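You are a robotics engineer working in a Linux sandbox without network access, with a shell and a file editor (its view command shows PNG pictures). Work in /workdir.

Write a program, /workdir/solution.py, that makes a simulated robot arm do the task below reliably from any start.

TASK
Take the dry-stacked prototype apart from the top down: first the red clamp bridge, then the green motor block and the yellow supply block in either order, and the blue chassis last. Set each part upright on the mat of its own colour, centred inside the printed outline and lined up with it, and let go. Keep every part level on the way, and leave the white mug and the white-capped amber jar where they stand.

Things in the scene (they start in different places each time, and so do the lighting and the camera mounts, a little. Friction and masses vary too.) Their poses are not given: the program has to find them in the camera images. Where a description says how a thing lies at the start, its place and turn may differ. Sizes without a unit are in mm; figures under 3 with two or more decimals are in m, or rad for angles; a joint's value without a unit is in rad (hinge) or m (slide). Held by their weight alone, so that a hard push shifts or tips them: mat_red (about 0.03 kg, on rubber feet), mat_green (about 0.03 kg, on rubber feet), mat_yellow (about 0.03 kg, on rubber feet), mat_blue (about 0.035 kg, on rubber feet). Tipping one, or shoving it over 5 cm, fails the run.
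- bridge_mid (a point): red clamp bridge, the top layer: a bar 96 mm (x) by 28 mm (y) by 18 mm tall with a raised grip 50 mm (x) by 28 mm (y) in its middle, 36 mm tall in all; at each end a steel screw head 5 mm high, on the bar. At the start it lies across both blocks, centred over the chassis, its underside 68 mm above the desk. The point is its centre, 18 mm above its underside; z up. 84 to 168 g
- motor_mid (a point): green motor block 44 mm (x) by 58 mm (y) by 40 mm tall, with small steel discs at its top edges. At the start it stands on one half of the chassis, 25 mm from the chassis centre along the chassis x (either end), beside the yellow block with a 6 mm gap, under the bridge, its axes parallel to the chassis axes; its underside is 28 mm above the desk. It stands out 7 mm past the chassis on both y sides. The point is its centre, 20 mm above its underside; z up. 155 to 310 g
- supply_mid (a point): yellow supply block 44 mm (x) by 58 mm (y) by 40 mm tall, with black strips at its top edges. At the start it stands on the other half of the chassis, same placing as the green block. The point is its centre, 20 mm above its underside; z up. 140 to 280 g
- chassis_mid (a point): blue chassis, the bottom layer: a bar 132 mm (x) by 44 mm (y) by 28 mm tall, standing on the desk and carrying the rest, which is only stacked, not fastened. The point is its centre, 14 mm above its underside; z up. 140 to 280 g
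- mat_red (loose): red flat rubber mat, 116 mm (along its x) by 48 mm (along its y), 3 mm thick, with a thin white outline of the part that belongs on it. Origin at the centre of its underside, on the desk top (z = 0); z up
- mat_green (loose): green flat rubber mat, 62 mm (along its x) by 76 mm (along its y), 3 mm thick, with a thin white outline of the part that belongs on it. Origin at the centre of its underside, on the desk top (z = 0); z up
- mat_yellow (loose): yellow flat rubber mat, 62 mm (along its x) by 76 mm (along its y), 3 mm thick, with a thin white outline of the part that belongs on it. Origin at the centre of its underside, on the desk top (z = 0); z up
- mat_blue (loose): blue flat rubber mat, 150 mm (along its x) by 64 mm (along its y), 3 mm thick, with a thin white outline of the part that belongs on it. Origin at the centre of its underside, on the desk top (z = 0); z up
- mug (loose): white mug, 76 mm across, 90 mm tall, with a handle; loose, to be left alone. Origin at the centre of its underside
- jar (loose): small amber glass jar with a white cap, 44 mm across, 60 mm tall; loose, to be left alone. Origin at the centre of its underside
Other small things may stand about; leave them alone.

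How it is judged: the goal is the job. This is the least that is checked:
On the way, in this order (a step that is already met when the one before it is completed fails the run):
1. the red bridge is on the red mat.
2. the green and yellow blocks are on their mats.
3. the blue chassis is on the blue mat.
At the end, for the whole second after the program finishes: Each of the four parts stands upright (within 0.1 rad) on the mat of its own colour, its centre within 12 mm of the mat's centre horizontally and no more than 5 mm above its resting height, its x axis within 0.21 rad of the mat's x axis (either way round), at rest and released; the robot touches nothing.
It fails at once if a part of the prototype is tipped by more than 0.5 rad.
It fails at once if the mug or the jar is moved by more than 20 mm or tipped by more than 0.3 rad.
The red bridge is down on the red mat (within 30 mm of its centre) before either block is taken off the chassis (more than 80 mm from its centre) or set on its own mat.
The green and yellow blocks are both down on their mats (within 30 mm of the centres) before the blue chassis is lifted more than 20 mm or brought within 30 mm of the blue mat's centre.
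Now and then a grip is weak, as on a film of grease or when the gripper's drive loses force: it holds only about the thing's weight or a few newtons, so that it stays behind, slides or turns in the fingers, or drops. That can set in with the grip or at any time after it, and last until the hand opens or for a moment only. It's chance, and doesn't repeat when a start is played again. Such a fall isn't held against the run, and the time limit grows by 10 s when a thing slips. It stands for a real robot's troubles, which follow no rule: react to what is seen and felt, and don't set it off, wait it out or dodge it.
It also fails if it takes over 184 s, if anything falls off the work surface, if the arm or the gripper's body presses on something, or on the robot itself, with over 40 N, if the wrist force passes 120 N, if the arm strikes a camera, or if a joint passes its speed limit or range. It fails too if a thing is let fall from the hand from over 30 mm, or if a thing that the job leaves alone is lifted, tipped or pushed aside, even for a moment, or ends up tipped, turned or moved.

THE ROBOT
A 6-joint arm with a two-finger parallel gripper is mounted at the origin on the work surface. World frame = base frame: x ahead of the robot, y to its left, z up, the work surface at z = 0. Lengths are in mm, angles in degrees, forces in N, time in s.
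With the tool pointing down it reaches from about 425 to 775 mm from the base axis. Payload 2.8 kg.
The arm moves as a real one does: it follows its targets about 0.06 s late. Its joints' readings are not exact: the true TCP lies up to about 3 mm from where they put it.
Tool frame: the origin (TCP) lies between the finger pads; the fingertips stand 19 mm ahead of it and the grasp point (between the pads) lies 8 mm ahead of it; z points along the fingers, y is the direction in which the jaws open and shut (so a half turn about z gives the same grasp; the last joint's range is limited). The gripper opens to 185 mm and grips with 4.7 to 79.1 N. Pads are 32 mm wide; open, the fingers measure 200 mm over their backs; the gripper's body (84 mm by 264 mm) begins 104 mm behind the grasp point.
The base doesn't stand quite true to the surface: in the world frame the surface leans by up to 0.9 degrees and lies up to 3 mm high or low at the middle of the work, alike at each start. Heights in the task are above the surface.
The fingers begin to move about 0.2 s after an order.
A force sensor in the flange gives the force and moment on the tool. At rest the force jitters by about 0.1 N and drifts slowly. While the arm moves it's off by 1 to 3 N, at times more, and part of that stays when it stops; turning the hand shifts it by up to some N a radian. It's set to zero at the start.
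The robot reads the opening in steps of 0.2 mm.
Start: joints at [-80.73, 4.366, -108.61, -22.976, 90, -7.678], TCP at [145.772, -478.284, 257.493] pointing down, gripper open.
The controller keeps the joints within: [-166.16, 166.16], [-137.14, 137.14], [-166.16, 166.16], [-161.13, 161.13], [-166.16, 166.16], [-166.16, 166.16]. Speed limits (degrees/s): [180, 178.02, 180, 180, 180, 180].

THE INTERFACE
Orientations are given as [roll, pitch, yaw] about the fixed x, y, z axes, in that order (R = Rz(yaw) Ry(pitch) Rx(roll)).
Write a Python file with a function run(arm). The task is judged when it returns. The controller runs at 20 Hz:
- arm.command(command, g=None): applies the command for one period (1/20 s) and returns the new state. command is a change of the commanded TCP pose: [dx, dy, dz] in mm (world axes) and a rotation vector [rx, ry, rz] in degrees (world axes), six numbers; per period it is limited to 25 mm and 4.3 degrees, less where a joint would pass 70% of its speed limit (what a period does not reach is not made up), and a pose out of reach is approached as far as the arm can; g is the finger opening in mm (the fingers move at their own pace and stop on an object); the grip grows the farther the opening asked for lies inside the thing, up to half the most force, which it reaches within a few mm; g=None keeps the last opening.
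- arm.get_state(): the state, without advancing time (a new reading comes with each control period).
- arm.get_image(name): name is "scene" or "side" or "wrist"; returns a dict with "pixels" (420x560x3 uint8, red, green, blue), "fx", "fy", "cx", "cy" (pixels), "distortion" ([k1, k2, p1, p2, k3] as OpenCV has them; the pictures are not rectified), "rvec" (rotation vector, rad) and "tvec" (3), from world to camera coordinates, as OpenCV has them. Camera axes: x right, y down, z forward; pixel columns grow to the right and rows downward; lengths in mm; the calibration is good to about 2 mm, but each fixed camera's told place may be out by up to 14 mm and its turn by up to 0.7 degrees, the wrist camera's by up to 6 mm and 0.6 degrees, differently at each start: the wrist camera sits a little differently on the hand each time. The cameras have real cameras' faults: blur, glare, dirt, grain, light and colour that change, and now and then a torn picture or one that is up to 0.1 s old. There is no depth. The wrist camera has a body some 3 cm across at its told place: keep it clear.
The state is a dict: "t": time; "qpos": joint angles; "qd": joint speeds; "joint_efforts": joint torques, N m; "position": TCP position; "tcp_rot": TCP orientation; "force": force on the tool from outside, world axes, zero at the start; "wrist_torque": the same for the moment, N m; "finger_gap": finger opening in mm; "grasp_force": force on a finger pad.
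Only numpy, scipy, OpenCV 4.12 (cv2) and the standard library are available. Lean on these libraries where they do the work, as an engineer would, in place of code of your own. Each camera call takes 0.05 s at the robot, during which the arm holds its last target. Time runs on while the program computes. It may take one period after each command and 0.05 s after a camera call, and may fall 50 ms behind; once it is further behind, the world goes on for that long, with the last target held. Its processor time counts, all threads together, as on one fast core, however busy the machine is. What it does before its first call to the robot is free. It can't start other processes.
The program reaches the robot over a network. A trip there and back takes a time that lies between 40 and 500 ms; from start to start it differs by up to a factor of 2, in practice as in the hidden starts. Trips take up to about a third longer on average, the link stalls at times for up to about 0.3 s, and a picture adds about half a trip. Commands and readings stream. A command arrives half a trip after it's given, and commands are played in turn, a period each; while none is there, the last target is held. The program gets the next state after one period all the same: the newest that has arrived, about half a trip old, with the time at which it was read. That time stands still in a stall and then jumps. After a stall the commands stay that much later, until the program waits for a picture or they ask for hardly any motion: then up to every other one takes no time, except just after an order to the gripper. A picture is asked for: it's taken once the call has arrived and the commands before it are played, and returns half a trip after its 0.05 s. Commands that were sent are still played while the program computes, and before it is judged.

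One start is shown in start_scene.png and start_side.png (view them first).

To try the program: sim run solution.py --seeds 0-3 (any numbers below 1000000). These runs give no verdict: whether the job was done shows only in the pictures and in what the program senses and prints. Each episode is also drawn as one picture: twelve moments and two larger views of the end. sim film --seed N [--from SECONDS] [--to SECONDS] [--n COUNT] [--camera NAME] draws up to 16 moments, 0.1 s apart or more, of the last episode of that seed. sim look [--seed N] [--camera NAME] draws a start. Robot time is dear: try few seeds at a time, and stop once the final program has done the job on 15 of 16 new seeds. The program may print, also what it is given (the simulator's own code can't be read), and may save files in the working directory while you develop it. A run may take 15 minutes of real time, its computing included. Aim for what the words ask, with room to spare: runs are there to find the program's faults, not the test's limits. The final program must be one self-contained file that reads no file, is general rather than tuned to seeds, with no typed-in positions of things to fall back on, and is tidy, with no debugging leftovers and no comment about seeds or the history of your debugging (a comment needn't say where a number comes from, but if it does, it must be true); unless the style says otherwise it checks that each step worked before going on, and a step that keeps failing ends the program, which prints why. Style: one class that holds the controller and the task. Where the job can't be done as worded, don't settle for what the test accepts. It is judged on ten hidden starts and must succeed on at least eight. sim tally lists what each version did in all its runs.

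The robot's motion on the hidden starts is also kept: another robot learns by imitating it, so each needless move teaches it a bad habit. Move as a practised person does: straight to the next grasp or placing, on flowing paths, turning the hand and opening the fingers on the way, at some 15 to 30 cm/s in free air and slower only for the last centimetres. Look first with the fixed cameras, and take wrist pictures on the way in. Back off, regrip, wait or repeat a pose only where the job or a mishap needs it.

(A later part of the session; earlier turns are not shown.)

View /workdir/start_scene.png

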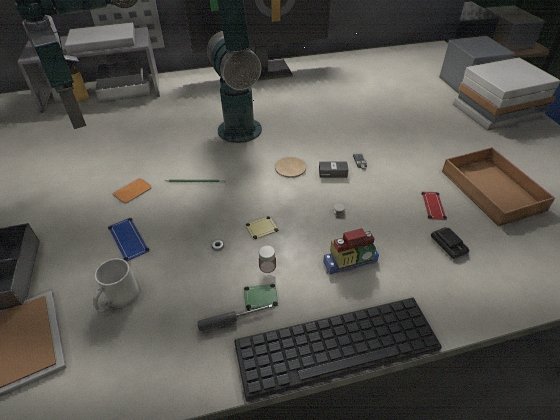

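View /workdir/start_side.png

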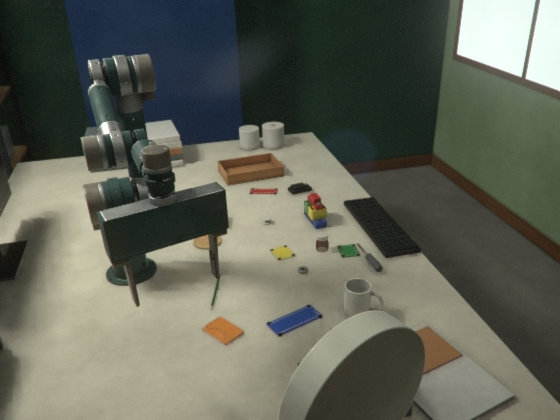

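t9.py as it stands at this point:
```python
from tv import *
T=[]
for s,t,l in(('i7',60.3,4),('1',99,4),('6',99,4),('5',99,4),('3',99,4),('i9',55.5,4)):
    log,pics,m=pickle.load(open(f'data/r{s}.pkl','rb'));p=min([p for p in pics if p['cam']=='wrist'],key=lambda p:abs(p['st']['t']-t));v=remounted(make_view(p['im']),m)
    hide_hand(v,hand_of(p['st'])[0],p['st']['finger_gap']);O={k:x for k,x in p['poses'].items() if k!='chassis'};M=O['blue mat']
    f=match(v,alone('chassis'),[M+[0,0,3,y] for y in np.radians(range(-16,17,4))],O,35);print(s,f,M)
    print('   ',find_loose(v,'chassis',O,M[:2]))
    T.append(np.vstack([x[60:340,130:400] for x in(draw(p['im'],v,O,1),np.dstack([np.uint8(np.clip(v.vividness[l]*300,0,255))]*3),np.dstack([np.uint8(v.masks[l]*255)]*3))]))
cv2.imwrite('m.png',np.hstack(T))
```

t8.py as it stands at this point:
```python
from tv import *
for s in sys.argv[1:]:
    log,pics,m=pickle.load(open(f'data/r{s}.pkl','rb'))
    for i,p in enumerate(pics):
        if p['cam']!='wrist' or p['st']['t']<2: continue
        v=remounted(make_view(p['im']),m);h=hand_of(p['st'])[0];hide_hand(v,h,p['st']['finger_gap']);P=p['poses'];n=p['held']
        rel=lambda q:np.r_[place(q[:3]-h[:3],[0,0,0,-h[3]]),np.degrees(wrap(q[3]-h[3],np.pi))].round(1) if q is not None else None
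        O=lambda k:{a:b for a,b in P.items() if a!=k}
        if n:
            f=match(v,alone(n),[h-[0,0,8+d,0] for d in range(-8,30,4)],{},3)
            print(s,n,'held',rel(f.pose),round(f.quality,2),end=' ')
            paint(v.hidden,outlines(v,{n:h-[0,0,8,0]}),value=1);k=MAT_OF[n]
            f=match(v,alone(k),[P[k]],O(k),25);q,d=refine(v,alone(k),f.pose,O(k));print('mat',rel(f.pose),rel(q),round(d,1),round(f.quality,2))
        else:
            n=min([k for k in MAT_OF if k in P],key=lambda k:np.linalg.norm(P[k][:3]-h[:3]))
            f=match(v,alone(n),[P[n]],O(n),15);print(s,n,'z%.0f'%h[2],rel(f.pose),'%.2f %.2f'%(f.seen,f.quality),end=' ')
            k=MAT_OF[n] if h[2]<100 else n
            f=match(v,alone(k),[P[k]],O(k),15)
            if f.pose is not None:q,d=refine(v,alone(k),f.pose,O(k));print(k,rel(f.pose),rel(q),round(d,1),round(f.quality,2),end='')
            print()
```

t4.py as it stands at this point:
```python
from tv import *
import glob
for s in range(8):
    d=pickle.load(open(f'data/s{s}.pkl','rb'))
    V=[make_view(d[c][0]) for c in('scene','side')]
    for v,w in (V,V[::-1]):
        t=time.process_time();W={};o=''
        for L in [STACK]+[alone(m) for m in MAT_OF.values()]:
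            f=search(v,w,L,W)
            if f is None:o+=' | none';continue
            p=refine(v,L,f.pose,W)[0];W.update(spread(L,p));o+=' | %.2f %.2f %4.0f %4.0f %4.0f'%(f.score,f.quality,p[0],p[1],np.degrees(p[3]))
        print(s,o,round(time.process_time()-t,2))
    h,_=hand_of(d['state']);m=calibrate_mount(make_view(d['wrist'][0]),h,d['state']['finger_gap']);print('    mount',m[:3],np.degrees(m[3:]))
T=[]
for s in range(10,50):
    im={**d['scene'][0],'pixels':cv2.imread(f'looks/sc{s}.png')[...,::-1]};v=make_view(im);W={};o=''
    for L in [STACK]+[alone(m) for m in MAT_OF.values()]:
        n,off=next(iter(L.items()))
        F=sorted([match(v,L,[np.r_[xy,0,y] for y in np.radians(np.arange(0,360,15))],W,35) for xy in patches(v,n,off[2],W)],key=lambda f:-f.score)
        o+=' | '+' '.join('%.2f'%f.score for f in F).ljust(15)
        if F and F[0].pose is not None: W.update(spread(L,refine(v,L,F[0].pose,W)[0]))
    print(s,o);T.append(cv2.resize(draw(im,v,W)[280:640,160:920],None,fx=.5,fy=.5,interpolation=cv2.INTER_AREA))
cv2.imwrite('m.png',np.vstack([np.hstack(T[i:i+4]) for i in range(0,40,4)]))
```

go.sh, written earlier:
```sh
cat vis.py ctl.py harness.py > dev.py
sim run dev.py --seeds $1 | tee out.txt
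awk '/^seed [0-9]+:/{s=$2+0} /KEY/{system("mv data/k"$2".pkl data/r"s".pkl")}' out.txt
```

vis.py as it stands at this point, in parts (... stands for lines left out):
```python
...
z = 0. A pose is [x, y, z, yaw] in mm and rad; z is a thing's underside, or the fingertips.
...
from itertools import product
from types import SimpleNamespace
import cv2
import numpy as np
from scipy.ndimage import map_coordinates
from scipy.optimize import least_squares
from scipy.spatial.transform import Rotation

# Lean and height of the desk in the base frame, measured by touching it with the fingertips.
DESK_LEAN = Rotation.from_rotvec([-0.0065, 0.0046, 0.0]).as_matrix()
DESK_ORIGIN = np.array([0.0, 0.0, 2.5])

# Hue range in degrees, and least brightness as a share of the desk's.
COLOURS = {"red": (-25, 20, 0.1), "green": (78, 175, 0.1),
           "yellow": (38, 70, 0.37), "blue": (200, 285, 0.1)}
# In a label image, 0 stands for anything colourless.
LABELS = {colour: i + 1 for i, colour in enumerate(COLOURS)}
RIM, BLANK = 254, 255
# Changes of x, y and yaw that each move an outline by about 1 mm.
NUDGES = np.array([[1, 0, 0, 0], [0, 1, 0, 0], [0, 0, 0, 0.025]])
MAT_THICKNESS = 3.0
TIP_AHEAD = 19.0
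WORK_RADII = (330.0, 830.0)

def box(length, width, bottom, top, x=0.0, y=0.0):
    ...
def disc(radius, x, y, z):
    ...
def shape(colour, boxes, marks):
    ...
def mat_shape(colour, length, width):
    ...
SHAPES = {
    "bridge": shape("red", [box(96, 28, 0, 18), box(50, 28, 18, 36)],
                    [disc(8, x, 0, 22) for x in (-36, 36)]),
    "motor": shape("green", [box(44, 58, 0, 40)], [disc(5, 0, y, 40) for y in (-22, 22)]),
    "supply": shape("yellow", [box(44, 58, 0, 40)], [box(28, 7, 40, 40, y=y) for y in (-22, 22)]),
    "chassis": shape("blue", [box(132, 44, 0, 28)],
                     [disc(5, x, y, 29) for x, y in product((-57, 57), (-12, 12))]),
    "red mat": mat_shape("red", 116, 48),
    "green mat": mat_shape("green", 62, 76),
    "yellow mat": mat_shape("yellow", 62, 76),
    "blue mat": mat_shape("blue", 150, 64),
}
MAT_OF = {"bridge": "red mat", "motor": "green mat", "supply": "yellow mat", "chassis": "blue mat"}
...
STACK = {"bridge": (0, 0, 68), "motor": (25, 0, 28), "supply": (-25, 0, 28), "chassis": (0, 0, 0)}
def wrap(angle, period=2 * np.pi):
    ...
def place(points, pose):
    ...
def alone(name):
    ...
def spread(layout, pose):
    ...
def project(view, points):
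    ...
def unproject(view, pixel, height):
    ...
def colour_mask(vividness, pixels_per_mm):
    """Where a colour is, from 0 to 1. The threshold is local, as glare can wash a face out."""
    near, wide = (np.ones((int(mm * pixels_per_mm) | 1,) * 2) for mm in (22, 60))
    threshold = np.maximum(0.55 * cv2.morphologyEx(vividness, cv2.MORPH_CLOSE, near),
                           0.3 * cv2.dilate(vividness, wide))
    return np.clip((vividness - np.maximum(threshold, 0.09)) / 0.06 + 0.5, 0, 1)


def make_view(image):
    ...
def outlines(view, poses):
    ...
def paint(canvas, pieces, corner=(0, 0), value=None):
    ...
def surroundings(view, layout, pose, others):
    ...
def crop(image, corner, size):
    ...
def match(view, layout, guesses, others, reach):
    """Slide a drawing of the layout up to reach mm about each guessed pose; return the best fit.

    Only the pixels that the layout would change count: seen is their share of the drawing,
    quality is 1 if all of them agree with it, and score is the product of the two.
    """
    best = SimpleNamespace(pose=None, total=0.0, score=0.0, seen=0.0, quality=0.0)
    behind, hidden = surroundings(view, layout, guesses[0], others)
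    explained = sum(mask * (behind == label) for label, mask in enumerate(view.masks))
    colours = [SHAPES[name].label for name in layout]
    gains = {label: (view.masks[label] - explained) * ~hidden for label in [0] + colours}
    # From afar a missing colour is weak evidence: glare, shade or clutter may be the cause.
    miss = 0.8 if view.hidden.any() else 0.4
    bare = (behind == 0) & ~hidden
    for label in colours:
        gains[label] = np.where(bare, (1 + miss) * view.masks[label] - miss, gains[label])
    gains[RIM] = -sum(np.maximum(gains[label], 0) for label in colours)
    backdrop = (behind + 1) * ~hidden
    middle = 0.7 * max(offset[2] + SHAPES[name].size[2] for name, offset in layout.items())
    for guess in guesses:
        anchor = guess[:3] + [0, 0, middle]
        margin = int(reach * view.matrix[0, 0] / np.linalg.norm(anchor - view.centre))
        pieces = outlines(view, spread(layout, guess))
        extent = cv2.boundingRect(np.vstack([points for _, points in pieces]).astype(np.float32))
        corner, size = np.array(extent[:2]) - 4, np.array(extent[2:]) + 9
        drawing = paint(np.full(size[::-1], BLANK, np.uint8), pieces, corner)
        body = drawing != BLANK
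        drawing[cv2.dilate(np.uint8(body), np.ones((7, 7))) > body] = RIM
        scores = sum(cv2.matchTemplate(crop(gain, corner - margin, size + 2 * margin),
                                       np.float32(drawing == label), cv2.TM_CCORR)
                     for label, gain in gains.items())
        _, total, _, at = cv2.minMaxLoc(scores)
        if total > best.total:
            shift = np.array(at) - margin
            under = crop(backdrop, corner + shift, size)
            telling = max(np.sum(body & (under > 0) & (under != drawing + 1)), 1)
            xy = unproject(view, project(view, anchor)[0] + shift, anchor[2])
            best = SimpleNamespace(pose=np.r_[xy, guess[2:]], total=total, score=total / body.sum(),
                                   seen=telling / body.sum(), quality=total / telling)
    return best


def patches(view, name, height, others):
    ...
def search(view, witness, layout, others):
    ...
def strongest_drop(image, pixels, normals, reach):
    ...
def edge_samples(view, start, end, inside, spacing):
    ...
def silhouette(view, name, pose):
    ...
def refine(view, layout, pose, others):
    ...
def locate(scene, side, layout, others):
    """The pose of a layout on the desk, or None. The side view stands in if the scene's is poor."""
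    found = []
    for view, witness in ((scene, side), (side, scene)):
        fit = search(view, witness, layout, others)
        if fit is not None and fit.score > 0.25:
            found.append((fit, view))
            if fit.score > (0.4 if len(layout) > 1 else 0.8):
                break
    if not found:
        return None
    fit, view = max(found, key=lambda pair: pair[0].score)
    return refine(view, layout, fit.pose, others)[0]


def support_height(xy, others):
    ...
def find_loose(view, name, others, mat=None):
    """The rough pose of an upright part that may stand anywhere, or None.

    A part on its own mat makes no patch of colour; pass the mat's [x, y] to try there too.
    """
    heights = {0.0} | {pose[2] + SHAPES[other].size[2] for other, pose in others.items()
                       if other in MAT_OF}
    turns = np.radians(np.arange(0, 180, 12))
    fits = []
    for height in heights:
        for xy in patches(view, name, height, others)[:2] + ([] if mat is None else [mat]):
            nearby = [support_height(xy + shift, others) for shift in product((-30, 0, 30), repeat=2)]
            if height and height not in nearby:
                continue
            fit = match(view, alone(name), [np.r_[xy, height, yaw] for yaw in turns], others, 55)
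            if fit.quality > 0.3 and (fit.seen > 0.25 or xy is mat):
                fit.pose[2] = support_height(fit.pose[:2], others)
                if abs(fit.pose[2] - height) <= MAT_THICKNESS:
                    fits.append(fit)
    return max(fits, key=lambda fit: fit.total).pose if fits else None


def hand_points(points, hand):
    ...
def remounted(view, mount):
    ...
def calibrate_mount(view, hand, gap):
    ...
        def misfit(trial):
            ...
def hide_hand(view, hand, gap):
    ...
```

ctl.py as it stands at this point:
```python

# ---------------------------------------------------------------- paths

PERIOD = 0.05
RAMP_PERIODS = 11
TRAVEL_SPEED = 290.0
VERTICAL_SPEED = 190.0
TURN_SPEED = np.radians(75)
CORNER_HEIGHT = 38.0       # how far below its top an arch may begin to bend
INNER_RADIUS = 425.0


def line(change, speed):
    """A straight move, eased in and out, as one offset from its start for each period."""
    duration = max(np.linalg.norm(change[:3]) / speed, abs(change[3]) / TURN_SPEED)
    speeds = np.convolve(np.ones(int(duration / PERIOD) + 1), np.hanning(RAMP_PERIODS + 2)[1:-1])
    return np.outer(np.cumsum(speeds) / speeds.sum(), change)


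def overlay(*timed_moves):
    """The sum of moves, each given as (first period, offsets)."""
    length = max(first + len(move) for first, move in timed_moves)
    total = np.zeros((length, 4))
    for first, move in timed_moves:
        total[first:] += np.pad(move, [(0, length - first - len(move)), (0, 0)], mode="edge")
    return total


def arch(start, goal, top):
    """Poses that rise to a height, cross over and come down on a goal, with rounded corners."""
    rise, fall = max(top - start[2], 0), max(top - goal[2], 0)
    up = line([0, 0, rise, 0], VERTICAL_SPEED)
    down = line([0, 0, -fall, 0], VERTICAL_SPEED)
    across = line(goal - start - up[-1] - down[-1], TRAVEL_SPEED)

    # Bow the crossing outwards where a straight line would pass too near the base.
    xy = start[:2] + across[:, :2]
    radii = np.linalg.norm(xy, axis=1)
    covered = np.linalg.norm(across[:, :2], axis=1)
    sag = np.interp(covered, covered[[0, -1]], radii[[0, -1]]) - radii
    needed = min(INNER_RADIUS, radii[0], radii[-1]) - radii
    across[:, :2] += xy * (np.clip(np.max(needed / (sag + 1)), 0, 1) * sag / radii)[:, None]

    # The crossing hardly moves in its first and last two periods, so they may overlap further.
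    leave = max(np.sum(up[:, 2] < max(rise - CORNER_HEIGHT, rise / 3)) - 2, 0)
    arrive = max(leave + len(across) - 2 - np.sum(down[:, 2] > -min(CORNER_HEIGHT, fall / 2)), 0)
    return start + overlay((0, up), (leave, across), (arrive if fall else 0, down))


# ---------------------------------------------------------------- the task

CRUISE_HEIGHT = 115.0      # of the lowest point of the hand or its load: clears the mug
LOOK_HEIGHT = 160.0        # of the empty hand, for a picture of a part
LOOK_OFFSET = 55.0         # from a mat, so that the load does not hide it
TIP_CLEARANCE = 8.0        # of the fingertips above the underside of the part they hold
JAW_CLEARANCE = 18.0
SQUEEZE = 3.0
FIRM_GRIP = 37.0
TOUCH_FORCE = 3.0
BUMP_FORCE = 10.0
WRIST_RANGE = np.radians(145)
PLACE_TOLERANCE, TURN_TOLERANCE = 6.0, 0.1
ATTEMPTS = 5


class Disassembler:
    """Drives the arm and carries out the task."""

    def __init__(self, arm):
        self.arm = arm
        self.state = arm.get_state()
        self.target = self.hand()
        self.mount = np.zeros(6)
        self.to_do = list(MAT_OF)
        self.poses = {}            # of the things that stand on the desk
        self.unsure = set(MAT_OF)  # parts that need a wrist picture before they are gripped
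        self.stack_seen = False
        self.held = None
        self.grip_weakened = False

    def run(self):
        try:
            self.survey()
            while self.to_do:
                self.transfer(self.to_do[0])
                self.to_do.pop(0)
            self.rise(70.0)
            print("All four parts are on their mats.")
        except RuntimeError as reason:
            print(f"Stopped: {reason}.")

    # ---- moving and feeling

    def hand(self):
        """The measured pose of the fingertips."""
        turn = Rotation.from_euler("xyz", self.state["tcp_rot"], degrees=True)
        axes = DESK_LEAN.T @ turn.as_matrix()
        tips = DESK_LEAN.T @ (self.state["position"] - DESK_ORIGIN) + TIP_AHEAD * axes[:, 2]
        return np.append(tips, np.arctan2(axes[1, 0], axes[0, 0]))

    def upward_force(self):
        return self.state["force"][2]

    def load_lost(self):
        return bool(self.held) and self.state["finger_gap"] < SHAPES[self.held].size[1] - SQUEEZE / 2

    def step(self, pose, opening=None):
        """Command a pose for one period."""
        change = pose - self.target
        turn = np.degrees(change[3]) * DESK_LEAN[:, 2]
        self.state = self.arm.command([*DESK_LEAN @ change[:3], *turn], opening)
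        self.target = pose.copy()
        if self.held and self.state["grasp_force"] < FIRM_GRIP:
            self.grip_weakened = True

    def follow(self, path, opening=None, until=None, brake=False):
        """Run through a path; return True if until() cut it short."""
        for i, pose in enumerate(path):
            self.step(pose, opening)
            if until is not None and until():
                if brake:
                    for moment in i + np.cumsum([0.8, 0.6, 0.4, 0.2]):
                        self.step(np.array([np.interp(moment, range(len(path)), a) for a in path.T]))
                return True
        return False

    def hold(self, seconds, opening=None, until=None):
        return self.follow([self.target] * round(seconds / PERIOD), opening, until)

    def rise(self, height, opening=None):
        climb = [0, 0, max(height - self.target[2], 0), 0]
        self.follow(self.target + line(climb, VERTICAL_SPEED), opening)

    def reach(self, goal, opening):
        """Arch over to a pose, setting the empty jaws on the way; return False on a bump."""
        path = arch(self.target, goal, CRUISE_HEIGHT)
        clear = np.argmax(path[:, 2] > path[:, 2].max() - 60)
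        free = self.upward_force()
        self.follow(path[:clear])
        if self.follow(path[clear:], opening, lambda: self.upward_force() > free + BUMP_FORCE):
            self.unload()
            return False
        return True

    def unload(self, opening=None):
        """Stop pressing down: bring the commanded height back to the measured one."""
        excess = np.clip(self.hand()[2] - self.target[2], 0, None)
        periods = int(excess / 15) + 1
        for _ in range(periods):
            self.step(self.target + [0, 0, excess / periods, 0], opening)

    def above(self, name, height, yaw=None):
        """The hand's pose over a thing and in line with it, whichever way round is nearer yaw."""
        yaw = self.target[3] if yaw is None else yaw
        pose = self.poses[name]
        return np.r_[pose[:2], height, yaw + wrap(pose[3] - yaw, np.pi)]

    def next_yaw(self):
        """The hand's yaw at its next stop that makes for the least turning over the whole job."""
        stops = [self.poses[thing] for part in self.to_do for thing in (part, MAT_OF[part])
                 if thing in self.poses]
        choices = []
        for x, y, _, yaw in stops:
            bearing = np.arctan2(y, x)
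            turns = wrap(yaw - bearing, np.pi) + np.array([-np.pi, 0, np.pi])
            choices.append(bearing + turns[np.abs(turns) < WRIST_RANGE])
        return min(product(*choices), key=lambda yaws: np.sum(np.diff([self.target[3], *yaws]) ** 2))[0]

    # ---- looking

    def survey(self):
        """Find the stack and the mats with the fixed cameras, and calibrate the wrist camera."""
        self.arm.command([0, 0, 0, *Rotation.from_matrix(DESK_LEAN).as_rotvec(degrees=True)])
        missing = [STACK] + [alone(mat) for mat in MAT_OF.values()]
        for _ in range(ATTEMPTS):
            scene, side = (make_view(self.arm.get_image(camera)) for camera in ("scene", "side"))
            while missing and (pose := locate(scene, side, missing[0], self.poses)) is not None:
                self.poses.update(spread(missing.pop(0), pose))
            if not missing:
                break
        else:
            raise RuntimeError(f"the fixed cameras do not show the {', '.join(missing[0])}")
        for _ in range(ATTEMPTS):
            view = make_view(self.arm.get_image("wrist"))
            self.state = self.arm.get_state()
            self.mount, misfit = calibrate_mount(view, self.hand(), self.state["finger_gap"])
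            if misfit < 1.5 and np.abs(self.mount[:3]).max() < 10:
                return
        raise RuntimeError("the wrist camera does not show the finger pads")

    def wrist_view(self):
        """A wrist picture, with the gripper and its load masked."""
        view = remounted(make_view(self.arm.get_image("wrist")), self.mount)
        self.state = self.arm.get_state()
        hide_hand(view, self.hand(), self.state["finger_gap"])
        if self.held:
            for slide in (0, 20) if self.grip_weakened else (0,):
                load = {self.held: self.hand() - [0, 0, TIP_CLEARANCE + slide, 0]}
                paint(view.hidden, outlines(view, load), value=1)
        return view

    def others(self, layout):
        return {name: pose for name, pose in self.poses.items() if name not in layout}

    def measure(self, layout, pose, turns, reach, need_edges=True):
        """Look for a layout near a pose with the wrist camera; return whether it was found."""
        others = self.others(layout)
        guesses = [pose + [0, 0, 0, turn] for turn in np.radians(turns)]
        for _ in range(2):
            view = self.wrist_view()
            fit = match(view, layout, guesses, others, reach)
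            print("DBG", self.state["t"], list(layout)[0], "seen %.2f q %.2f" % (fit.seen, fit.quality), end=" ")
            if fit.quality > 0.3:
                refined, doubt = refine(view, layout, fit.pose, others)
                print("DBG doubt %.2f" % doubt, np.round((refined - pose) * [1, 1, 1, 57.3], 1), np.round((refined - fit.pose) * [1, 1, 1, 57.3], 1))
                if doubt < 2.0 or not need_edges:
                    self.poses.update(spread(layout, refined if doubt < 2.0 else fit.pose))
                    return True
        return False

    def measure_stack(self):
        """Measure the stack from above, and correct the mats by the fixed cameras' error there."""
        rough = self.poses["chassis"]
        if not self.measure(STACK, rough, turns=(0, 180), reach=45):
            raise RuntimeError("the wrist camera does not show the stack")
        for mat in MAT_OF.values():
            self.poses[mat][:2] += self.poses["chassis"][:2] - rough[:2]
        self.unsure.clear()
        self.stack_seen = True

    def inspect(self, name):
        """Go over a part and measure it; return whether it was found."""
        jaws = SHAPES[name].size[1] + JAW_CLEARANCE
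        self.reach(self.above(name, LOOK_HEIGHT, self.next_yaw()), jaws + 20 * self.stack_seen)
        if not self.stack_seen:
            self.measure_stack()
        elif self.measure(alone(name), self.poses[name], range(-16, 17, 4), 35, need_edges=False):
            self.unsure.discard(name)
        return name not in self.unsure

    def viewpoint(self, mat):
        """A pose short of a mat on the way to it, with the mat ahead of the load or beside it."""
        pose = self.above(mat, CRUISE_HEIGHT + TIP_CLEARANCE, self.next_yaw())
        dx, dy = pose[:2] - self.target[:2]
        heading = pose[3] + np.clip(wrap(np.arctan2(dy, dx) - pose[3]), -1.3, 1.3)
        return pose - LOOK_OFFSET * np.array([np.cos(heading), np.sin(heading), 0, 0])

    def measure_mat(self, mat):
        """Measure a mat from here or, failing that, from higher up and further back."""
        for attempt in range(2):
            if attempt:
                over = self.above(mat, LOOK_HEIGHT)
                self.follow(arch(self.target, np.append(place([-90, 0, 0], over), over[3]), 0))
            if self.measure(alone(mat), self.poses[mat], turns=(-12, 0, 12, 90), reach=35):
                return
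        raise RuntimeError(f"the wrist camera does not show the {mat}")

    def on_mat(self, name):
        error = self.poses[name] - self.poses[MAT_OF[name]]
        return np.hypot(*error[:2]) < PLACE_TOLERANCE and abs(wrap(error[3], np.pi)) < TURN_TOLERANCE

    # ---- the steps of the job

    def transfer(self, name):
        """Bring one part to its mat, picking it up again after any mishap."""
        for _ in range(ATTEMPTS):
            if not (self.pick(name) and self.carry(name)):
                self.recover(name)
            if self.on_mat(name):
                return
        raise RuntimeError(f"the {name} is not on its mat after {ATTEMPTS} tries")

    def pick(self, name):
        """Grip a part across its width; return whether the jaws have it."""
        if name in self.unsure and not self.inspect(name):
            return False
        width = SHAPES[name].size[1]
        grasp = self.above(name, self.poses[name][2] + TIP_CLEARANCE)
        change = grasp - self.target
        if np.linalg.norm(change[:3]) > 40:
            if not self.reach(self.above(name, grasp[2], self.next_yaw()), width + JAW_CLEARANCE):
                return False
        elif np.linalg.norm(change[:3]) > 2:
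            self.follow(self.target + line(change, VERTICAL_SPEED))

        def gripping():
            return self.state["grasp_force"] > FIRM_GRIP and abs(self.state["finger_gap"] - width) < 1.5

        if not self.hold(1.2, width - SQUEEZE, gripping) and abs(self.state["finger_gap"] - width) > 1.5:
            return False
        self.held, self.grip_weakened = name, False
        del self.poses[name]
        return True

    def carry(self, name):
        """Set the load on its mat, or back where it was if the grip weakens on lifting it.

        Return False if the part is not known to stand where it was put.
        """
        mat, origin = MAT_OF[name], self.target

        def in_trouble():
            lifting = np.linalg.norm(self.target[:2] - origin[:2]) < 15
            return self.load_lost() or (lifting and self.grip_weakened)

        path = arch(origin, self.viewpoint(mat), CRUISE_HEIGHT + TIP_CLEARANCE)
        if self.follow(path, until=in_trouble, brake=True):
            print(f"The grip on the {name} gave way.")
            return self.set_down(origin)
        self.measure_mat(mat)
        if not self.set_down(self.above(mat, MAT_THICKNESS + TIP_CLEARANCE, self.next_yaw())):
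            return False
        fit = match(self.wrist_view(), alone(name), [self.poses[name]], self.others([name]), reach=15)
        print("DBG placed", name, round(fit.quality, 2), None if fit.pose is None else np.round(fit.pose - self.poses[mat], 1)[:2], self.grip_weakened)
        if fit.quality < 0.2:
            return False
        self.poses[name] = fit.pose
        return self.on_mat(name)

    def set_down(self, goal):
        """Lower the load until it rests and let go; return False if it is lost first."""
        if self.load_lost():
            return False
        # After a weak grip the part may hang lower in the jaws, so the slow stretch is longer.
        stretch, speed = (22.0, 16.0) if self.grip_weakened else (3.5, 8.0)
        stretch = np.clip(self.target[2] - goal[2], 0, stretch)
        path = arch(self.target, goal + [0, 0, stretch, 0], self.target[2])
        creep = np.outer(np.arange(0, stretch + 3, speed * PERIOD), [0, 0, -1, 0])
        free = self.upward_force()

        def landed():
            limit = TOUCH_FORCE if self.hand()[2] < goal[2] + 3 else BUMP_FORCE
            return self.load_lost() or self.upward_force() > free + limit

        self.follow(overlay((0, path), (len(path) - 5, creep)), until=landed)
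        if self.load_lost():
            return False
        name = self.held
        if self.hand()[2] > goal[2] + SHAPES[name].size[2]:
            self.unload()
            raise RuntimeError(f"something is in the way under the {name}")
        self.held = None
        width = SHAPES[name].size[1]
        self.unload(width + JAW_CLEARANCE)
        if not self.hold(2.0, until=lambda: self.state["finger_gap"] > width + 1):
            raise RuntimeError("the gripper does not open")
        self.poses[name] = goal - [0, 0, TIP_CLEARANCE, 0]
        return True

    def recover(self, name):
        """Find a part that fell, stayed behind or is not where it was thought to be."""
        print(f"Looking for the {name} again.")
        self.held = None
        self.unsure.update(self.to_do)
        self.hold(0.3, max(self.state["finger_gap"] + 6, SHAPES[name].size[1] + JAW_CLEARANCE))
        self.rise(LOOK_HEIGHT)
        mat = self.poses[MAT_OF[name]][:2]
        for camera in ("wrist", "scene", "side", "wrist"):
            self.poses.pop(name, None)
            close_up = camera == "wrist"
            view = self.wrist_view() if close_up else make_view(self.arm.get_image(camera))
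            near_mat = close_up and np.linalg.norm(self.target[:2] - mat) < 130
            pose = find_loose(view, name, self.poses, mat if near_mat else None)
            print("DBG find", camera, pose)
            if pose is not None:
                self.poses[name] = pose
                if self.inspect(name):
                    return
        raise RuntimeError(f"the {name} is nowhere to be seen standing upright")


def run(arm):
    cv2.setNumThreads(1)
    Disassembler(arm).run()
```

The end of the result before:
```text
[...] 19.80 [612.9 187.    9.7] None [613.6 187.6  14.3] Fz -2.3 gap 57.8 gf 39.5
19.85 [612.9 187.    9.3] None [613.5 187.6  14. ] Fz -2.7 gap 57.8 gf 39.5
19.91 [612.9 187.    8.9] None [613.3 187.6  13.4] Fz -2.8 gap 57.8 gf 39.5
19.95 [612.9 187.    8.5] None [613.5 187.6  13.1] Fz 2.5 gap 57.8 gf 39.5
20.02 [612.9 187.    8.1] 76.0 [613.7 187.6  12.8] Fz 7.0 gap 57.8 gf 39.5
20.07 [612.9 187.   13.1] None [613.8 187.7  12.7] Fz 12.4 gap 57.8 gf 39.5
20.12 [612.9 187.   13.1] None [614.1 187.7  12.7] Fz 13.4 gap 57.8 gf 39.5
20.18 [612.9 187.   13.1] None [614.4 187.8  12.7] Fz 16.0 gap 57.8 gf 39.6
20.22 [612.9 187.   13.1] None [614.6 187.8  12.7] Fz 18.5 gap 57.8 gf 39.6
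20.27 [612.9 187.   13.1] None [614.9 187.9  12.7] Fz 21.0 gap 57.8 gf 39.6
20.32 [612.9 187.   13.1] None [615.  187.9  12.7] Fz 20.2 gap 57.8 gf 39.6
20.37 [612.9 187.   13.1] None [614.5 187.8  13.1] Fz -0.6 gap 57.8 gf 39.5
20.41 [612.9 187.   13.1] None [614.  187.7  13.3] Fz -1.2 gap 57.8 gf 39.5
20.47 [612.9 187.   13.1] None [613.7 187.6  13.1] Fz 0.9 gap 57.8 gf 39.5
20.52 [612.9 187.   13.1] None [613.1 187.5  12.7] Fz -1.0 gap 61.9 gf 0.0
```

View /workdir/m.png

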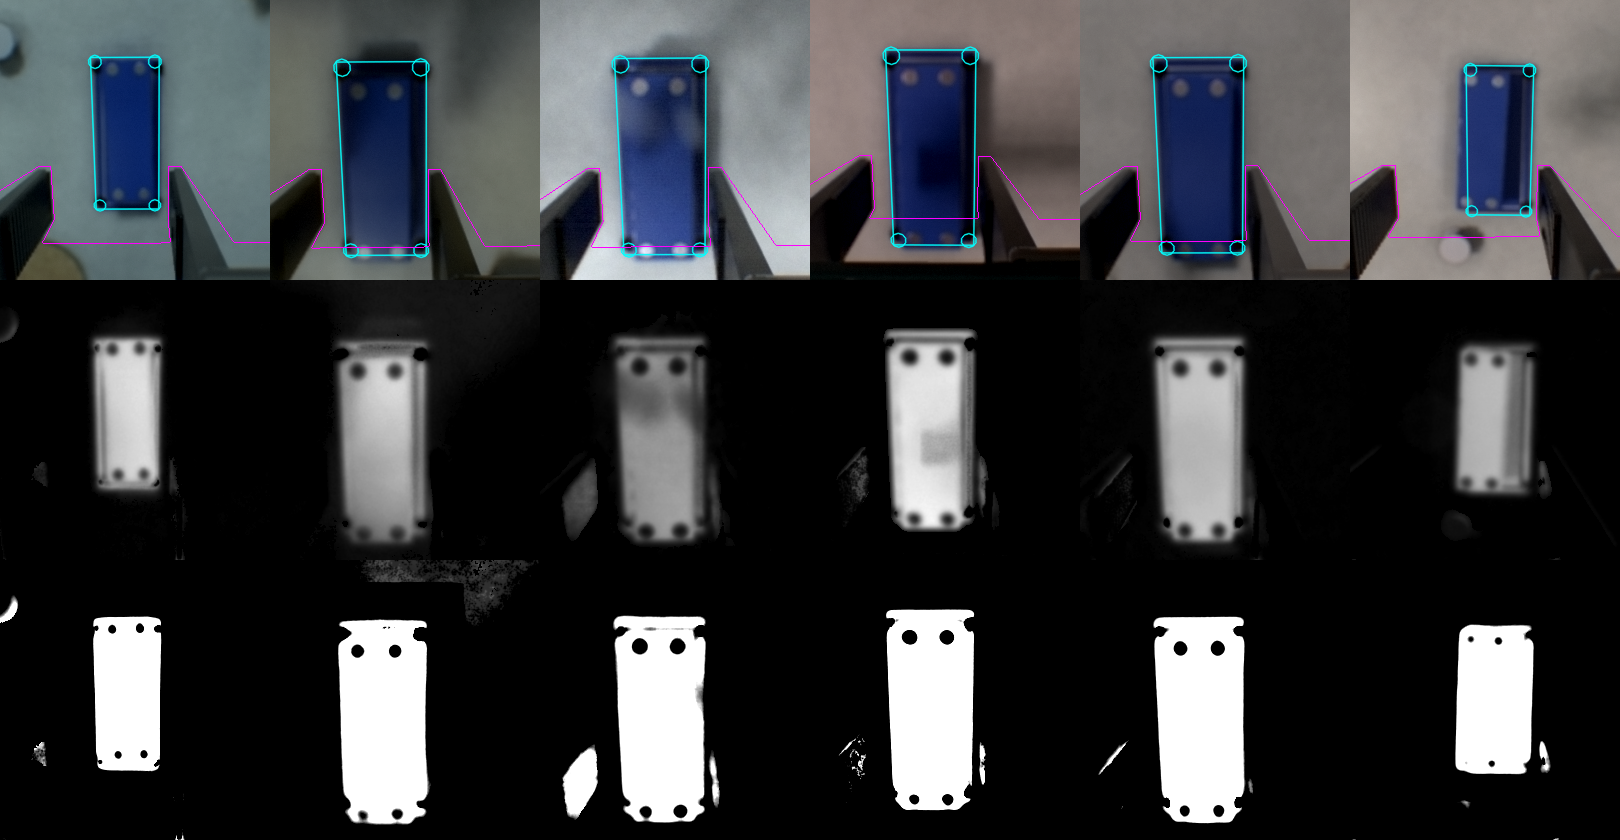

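```bash
cd /workdir; export OMP_NUM_THREADS=1 OPENBLAS_NUM_THREADS=1; python3 - <<'E'
import re
def rep(s,a,b):
    assert s.count(a)==1,(s.count(a),a)
    return s.replace(a,b)
s=open('vis.py').read()
s=rep(s,'0.55 * cv2.morph','0.65 * cv2.morph')
s=rep(s,'''    gains[RIM] = -sum(np.maximum(gains[label], 0) for label in colours)
''','''    # Blur shrinks the marks, and spills the colour of other things over their edges.
    gains[0] = np.maximum(gains[0], -0.4)
    spill = cv2.dilate(np.uint8(np.isin(behind, colours)), np.ones((11, 11))) > 0
    gains[RIM] = -sum(np.maximum(gains[label], 0) for label in colours) * ~spill
''')
s=rep(s,'# Hue range in degrees, and least brightness as a share of the desk\'s.','# Hue range in degrees, and the share of the desk\'s brightness below which it does not count.')
s=rep(s,'RIM, BLANK = 254, 255','RIM, BLANK = 254, 255      # labels for the border round a drawing, and for pixels to ignore')
open('vis.py','w').write(s)

s=open('ctl.py').read()
s=re.sub(r' *print\("DBG.*\n','',s)
s=rep(s,'def arch(start, goal, top):','def arch(start, goal, top, pace=1.0):')
s=rep(s,'line([0, 0, rise, 0], VERTICAL_SPEED)','line([0, 0, rise, 0], pace * VERTICAL_SPEED)')
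s=rep(s,'line([0, 0, -fall, 0], VERTICAL_SPEED)','line([0, 0, -fall, 0], pace * VERTICAL_SPEED)')
s=rep(s,'down[-1], TRAVEL_SPEED)','down[-1], pace * TRAVEL_SPEED)')
s=rep(s,'''FIRM_GRIP = 37.0
''','''# The finger force below which a grip counts as weak; the bridge is the lightest part.
FIRM_GRIP = {"bridge": 26.0, "motor": 37.0, "supply": 37.0, "chassis": 37.0}
WEAK_GRIP_PACE = 0.55
''')
s=rep(s,'BUMP_FORCE = 10.0','BUMP_FORCE = 12.0')
s=rep(s,'WRIST_RANGE = np.radians(145)','''WRIST_CENTRE = np.radians(-7)    # the hand's yaw, from its bearing, with the last joint at zero
WRIST_RANGE = np.radians(140)
WRIST_SLACK = np.radians(18)     # a small turn may pass the range to spare a half turn''')
s=rep(s,'''        self.unsure = set(MAT_OF)  # parts that need a wrist picture before they are gripped''','''        self.unsure = set(SHAPES)  # things that the wrist camera has yet to measure''')
s=rep(s,'self.state["grasp_force"] < FIRM_GRIP:','self.state["grasp_force"] < FIRM_GRIP[self.held]:')
s=rep(s,'''        path = arch(self.target, goal, CRUISE_HEIGHT)
''','''        top = max(CRUISE_HEIGHT, self.target[2]) if goal[2] < CRUISE_HEIGHT else CRUISE_HEIGHT
        path = arch(self.target, goal, top)
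''')
a=s.index('        choices = []');b=s.index('    # ---- looking')
s=s[:a]+'''        now = self.target[3]
        choices = []
        for x, y, _, yaw in stops:
            centre = np.arctan2(y, x) + WRIST_CENTRE
            yaws = centre + wrap(yaw - centre, np.pi) + np.array([-np.pi, 0, np.pi])
            arrived = not choices and np.linalg.norm(self.target[:2] - [x, y]) < 100
            slack = WRIST_SLACK * (arrived & (np.abs(yaws - now) < WRIST_SLACK))
            choices.append(yaws[np.abs(yaws - centre) < WRIST_RANGE + slack])
        return min(product(*choices), key=lambda plan: np.sum(np.diff([now, *plan]) ** 2))[0]

'''+s[b:]
s=rep(s,'''            fit = match(view, layout, guesses, others, reach)
            if fit.quality > 0.3:
''','''            fit = match(view, layout, guesses, others, reach)
            if fit.quality > 0.2 and not self.load_lost():
''')
s=rep(s,'''else fit.pose))
''','''else fit.pose))
                    self.unsure -= set(layout)
''')
s=rep(s,'''        self.unsure.clear()
''','')
a=s.index('        jaws = SHAPES[name]');b=s.index('    def viewpoint')
s=s[:a]+'''        jaws = SHAPES[name].size[1] + JAW_CLEARANCE
        if not self.reach(self.above(name, LOOK_HEIGHT, self.next_yaw()), jaws):
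            raise RuntimeError(f"the hand met something on its way to the {name}")
        if self.stack_seen:
            return self.measure(alone(name), self.poses[name], turns=range(-16, 17, 4), reach=35,
                                need_edges=False)
        self.measure_stack()
        return True

'''+s[b:]
s=rep(s,'''            if self.measure(alone(mat), self.poses[mat], turns=(-12, 0, 12, 90), reach=35):
''','''            found = self.measure(alone(mat), self.poses[mat], turns=(-12, 0, 12, 90), reach=35)
            if found or self.load_lost():
''')
a=s.index('    def on_mat');b=s.index('    # ---- the steps')
s=s[:a]+'''    def mat_error(self, name):
        """How far a part stands from its mat's centre, and how far it is turned from its axis."""
        error = self.poses[name] - self.poses[MAT_OF[name]]
        return np.hypot(*error[:2]), abs(wrap(error[3], np.pi))

    def on_mat(self, name):
        offset, turn = self.mat_error(name)
        measured = MAT_OF[name] not in self.unsure
        return measured and offset < PLACE_TOLERANCE and turn < TURN_TOLERANCE

'''+s[b:]
s=rep(s,'''            if self.on_mat(name):
                return
''','''            if self.on_mat(name):
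                print(f"The {name} is on its mat, {self.mat_error(name)[0]:.1f} mm off centre.")
                return
''')
a=s.index('        def gripping');b=s.index('        self.held, self.grip_weakened = name')
s=s[:a]+'''        def closed_on_part():
            return abs(self.state["finger_gap"] - width) < SQUEEZE / 2

        self.hold(1.2, width - SQUEEZE,
                  until=lambda: closed_on_part() and self.state["grasp_force"] > FIRM_GRIP[name])
        if not closed_on_part():
            return False
'''+s[b:]
a=s.index('        mat, origin = MAT_OF');b=s.index('        name = self.held\n')
s=s[:a]+'''        mat, origin = MAT_OF[name], self.target
        viewpoint = self.viewpoint(mat)
        if self.follow(arch(origin, viewpoint, viewpoint[2]),
                       until=lambda: self.grip_weakened, brake=True):
            if self.load_lost():
                return False
            if np.linalg.norm(self.target[:2] - origin[:2]) < 25:
                return self.set_down(origin)
            if self.follow(arch(self.target, viewpoint, viewpoint[2], WEAK_GRIP_PACE),
                           until=self.load_lost, brake=True):
                return False
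        self.measure_mat(mat)
        goal = self.above(mat, MAT_THICKNESS + TIP_CLEARANCE, self.next_yaw())
        return self.set_down(goal) and self.confirm(name)

    def confirm(self, name):
        """Check a part just released on its mat. If the picture is unclear, go by the grip."""
        fit = match(self.wrist_view(), alone(name), [self.poses[name]], self.others([name]), 15)
        if fit.quality < 0.45:
            return not self.grip_weakened
        self.poses[name] = fit.pose
        return self.on_mat(name)

    def lower(self, goal):
        """Bring the load down on a goal, slowly at the end, until it is felt to rest or is lost."""
        # After a weak grip the part may hang lower in the jaws, so the slow stretch is longer.
        wary = self.grip_weakened
        stretch, speed, pace = (24.0, 18.0, WEAK_GRIP_PACE) if wary else (3.5, 6.5, 1.0)
        stretch = np.clip(self.target[2] - goal[2], 0, stretch)
        path = arch(self.target, goal + [0, 0, stretch, 0], self.target[2], pace)
        creep = np.outer(np.arange(0, stretch + 3, speed * PERIOD), [0, 0, -1, 0])
        free = self.upward_force()

        def ended():
            limit = TOUCH_FORCE if self.hand()[2] < goal[2] + 3 else BUMP_FORCE
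            return self.load_lost() or self.upward_force() > free + limit

        self.follow(overlay((0, path), (len(path) - 5, creep)),
                    until=lambda: ended() or self.grip_weakened != wary)
        if self.grip_weakened != wary and not self.hold(0.3, until=ended):
            self.lower(goal)

    def set_down(self, goal):
        """Lower the load until it rests and let go; return False if it is lost first."""
        if not self.load_lost():
            self.lower(goal)
        if self.load_lost():
            return False
'''+s[b:]
s=rep(s,'''        if self.held and self.state["grasp_force"] < FIRM_GRIP[self.held]:
            self.grip_weakened = True
''','''        weak = self.held and self.state["grasp_force"] < FIRM_GRIP[self.held]
        if weak and not self.grip_weakened:
            print(f"The grip on the {self.held} weakened at {self.state['t']:.1f} s.")
            self.grip_weakened = True
''')
s=rep(s,'''        return bool(self.held) and self.state["finger_gap"] < SHAPES[self.held].size[1] - SQUEEZE / 2''','''        """Whether the jaws have closed past the width of the part that they held."""
        gap = self.state["finger_gap"]
        return self.held is not None and gap < SHAPES[self.held].size[1] - SQUEEZE / 2''')
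s=rep(s,'''                    for moment in i + np.cumsum([0.8, 0.6, 0.4, 0.2]):
                        self.step(np.array([np.interp(moment, range(len(path)), a) for a in path.T]))
''','''                    self.follow(braking(path[i:]))
''')
s=rep(s,'''

# ---------------------------------------------------------------- the task''','''

def braking(path):
    """Poses that come to a stop along the start of a path."""
    moments = np.cumsum([0.8, 0.6, 0.4, 0.2])
    return np.transpose([np.interp(moments, range(len(path)), axis) for axis in path.T])


# ---------------------------------------------------------------- the task''')
open('ctl.py','w').write(s)
E
python3 t9.py | cut -c1-220; python3 t8.py 1 2 3 4 5 6 | grep -E ' z1[0-9] ' | cut -c1-60; python3 t4.py | grep -v mount | cut -c1-150 | awk 'NR>16 || NR%2' | sort -k3 -n | head -8; cat vis.py ctl.py | awk 'length>100{print NR": "$0}'
```

```text
i7 namespace(pose=array([436.59,  30.47,   3.  ,   0.08]), total=259.9714050292969, score=np.float64(0.03615232999990222), seen=np.float64(0.06800166875260742), quality=np.float64(0.5316388650905867)) [427.9   33.59   0.
    None
1 namespace(pose=array([449.6 , 359.11,   3.  ,  -0.05]), total=292.8902282714844, score=np.float64(0.02324341149682441), seen=np.float64(0.03245774144909134), quality=np.float64(0.7161130275586415)) [450.29 358.36   0. 
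    [449.48 356.99   3.     0.  ]
6 namespace(pose=array([ 552.05, -270.64,    3.  ,    0.4 ]), total=401.9443664550781, score=np.float64(0.031304078384351876), seen=np.float64(0.03271028037383177), quality=np.float64(0.9570103963216146)) [ 550.85 -269.6
    [ 551.39 -270.92    3.      0.42]
5 namespace(pose=array([637.95, 194.32,   3.  ,   0.49]), total=384.4864501953125, score=np.float64(0.030766299927607627), seen=np.float64(0.03344802752660639), quality=np.float64(0.9198240435294558)) [636.97 194.61   0.
    [635.31 197.74   3.     0.42]
3 namespace(pose=array([637.21, 173.34,   3.  ,   0.64]), total=367.0970764160156, score=np.float64(0.029150883539745542), seen=np.float64(0.03255777018978798), quality=np.float64(0.8953587229658918)) [636.72 176.42   0.
    [635.78 174.01   3.     0.63]
i9 namespace(pose=array([615.8 , 207.02,   3.  ,   0.34]), total=1262.1065673828125, score=np.float64(0.17971046096864765), seen=np.float64(0.2629930229246761), quality=np.float64(0.6833278653940512)) [616.92 188.1    0.
    [614.91 206.79   3.     0.42]
1 bridge z12 [ 0.  -1.  -9.1  0. ] 0.07 0.89 red mat [  0.6 
1 motor z13 [  1.7  -1.9 -10.1  -0. ] 0.15 0.85 green mat [ 
1 supply z16 [  2.6   0.1 -13.5   0.1] 0.23 0.67 
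1 chassis z13 [ -0.5   0.9 -10.4  -0. ] 0.03 0.98 blue mat [
2 bridge z12 [-1.6  0.8 -9.3 -0. ] 0.08 0.98 red mat [  0.2 
2 motor z14 [  0.2   0.9 -10.8   0. ] 0.15 0.79 
2 supply z14 [  1.8   0.8 -10.7   0. ] 0.20 0.63 yellow mat 
2 chassis z13 [ -1.9   0.2 -10.5  -0. ] 0.03 0.95 
3 bridge z11 [ 0.  -1.2 -8.   0.1] 0.08 0.77 red mat [  0.6 
3 motor z14 [ -0.2  -0.6 -10.5   0.1] 0.11 0.81 green mat [ 
3 supply z13 [ -0.3  -0.5 -10.2   0. ] 0.16 0.61 yellow mat 
3 chassis z13 [ -1.5  -2.4 -10.    0. ] 0.03 0.98 blue mat [
4 bridge z12 [ 1.   0.8 -9.3 -0. ] 0.08 1.00 red mat [ -0.8 
4 motor z14 [  0.2  -0.3 -10.7   0. ] 0.07 0.88 green mat [ 
4 supply z14 [  2.8   0.  -10.5   0. ] 0.13 0.82 yellow mat 
4 chassis z13 [  1.2  -0.7 -10.3   0.1] 0.03 0.95 blue mat [
5 bridge z14 [ -1.2   0.3 -10.5  -0. ] 0.08 0.94 red mat [ -
5 motor z14 [ -3.    0.8 -10.8  -0. ] 0.05 0.57 green mat [ 
5 supply z13 [  3.   -0.5 -10.3   0. ] 0.12 0.63 yellow mat 
5 chassis z13 [  0.5   0.1 -10.    0. ] 0.03 0.97 blue mat [
6 bridge z13 [  0.6  -0.1 -10.1   0. ] 0.08 1.00 red mat [  
6 motor z14 [ -0.9  -1.6 -10.8  -0. ] 0.14 0.89 green mat [ 
6 supply z14 [  1.2   0.1 -11.    0. ] 0.19 0.71 
6 chassis z13 [  0.4  -0.5 -10.1   0. ] 0.03 0.98 blue mat [
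40  | 0.25 0.02 0.00 0.00 | 0.71 0.05 0.00 0.00 | 0.75            | 0.77 0.40 0.15 0.13 | 0.78           
18  | 0.27 0.08 0.07 0.00 | 0.74 0.00       | 0.73            | 0.77            | 0.83 0.17 0.15 0.00
45  | 0.33 0.10 0.00  | 0.74 0.00       | 0.72            | 0.74            | 0.79           
44  | 0.34 0.07 0.00 0.00 | 0.76 0.40 0.00 0.00 | 0.65            | 0.73 0.07 0.06 0.03 | 0.69 0.01      
22  | 0.36 0.05       | 0.74            | 0.73            | 0.78 0.00       | 0.78           
11  | 0.37 0.07 0.03 0.00 | 0.76 0.00       | 0.76            | 0.77            | 0.82           
29  | 0.37 0.00 0.00  | 0.68 0.00       | 0.68 0.00       | 0.73            | 0.76           
43  | 0.37 0.07 0.00 0.00 | 0.78 0.00       | 0.35 0.00       | 0.73            | 0.57           
135:     grid = project(view, np.dstack([radius * np.cos(bearing), radius * np.sin(bearing), 0 * radius]))
143:     in_range = [((hue >= low) & (hue <= high) | (hue >= low + 360)) * np.clip(value / dark - 1, 0, 1)
364:             nearby = [support_height(xy + shift, others) for shift in product((-30, 0, 30), repeat=2)]
```

```bash
cd /workdir; export OMP_NUM_THREADS=1 OPENBLAS_NUM_THREADS=1; python3 - <<'E'
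def rep(s,a,b):
    assert s.count(a)==1,(s.count(a),a)
    return s.replace(a,b)
s=open('vis.py').read()
s=rep(s,'''    grid = project(view, np.dstack([radius * np.cos(bearing), radius * np.sin(bearing), 0 * radius]))
''','''    work_area = np.dstack([radius * np.cos(bearing), radius * np.sin(bearing), 0 * radius])
    grid = project(view, work_area)
''')
s=rep(s,'''(hue >= low + 360)) * np.clip(value / dark - 1, 0, 1)
                for''','''(hue >= low + 360))
                * np.clip(value / dark - 1, 0, 1) for''')
s=rep(s,'''            nearby = [support_height(xy + shift, others) for shift in product((-30, 0, 30), repeat=2)]
            if height and height not in nearby:
                continue
''','''            around = xy + list(product((-30, 0, 30), repeat=2))
            if height and height not in [support_height(point, others) for point in around]:
                continue
            turns = np.radians(np.arange(0, 180, 4 if xy is mat else 12))
''')
s=rep(s,'    turns = np.radians(np.arange(0, 180, 12))\n','')
s=rep(s,'fit.score > 0.25:','fit.score > 0.2:')
s=rep(s,'fit.score > (0.4 if','fit.score > (0.45 if')
open('vis.py','w').write(s)
s=open('ctl.py').read()
s=rep(s,'''until=None, brake=False):
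        """Run through a path; return True if until() cut it short."""''','''until=None, brake_above=np.inf):
        """Run through a path; return True if until() cut it short.

        The stop is gradual above the given height, and at once below it.
        """''')
s=rep(s,'if brake:','if pose[2] > brake_above:').replace('brake=True','brake_above=0')
s=rep(s,'self.grip_weakened != wary)\n','self.grip_weakened != wary, brake_above=goal[2] + 55)\n')
s=rep(s,'90), reach=35)','90), reach=45)')
open('ctl.py','w').write(s)
E
bash go.sh 7; bash go.sh 40; cp harness0.py harness.py
```

```text
seed 7: ran (71.79 s, 1.68 s of it while the program computed)
  peaks (forces smoothed over 0.04 s; joint_speed as a share of its limit): {'wrist_N': 54.49, 'joint_speed': 0.36}
  printed:
    INJECT bridge mat 10.3
    The grip on the bridge weakened at 10.6 s.
    Looking for the bridge again.
    The bridge is on its mat, 2.2 mm off centre.
    INJECT motor lift 27.0083
    The grip on the motor weakened at 27.4 s.
    Looking for the motor again.
    The motor is on its mat, 1.2 mm off centre.
    INJECT supply travel 42.8333
    The grip on the supply weakened at 43.6 s.
    Looking for the supply again.
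    The supply is on its mat, 2.3 mm off centre.
    INJECT chassis mat 59.5417
    The grip on the chassis weakened at 59.9 s.
    Looking for the chassis again.
    The chassis is on its mat, 1.8 mm off centre.
    All four parts are on their mats.
    KEY 170344
seed 7 drawn, picture: /workdir/pics/film_24_7.png
1 run
seed 40: ran (64.25 s, 1.64 s of it while the program computed)
  peaks (forces smoothed over 0.04 s; joint_speed as a share of its limit): {'wrist_N': 14.29, 'joint_speed': 0.42}
  printed:
    INJECT bridge lift 5.475
    The grip on the bridge weakened at 5.8 s.
    Looking for the bridge again.
    The bridge is on its mat, 1.1 mm off centre.
    INJECT motor travel 19.7167
    The grip on the motor weakened at 20.1 s.
    Looking for the motor again.
    Looking for the motor again.
    Looking for the motor again.
    The motor is on its mat, 3.5 mm off centre.
    INJECT supply mat 46.2833
    The grip on the supply weakened at 46.6 s.
    The supply is on its mat, 4.0 mm off centre.
    INJECT chassis lift 51.9917
    The grip on the chassis weakened at 52.3 s.
    Looking for the chassis again.
    The chassis is on its mat, 0.8 mm off centre.
    All four parts are on their mats.
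    KEY 155378
seed 40 drawn, picture: /workdir/pics/film_25_40.png
1 run
```

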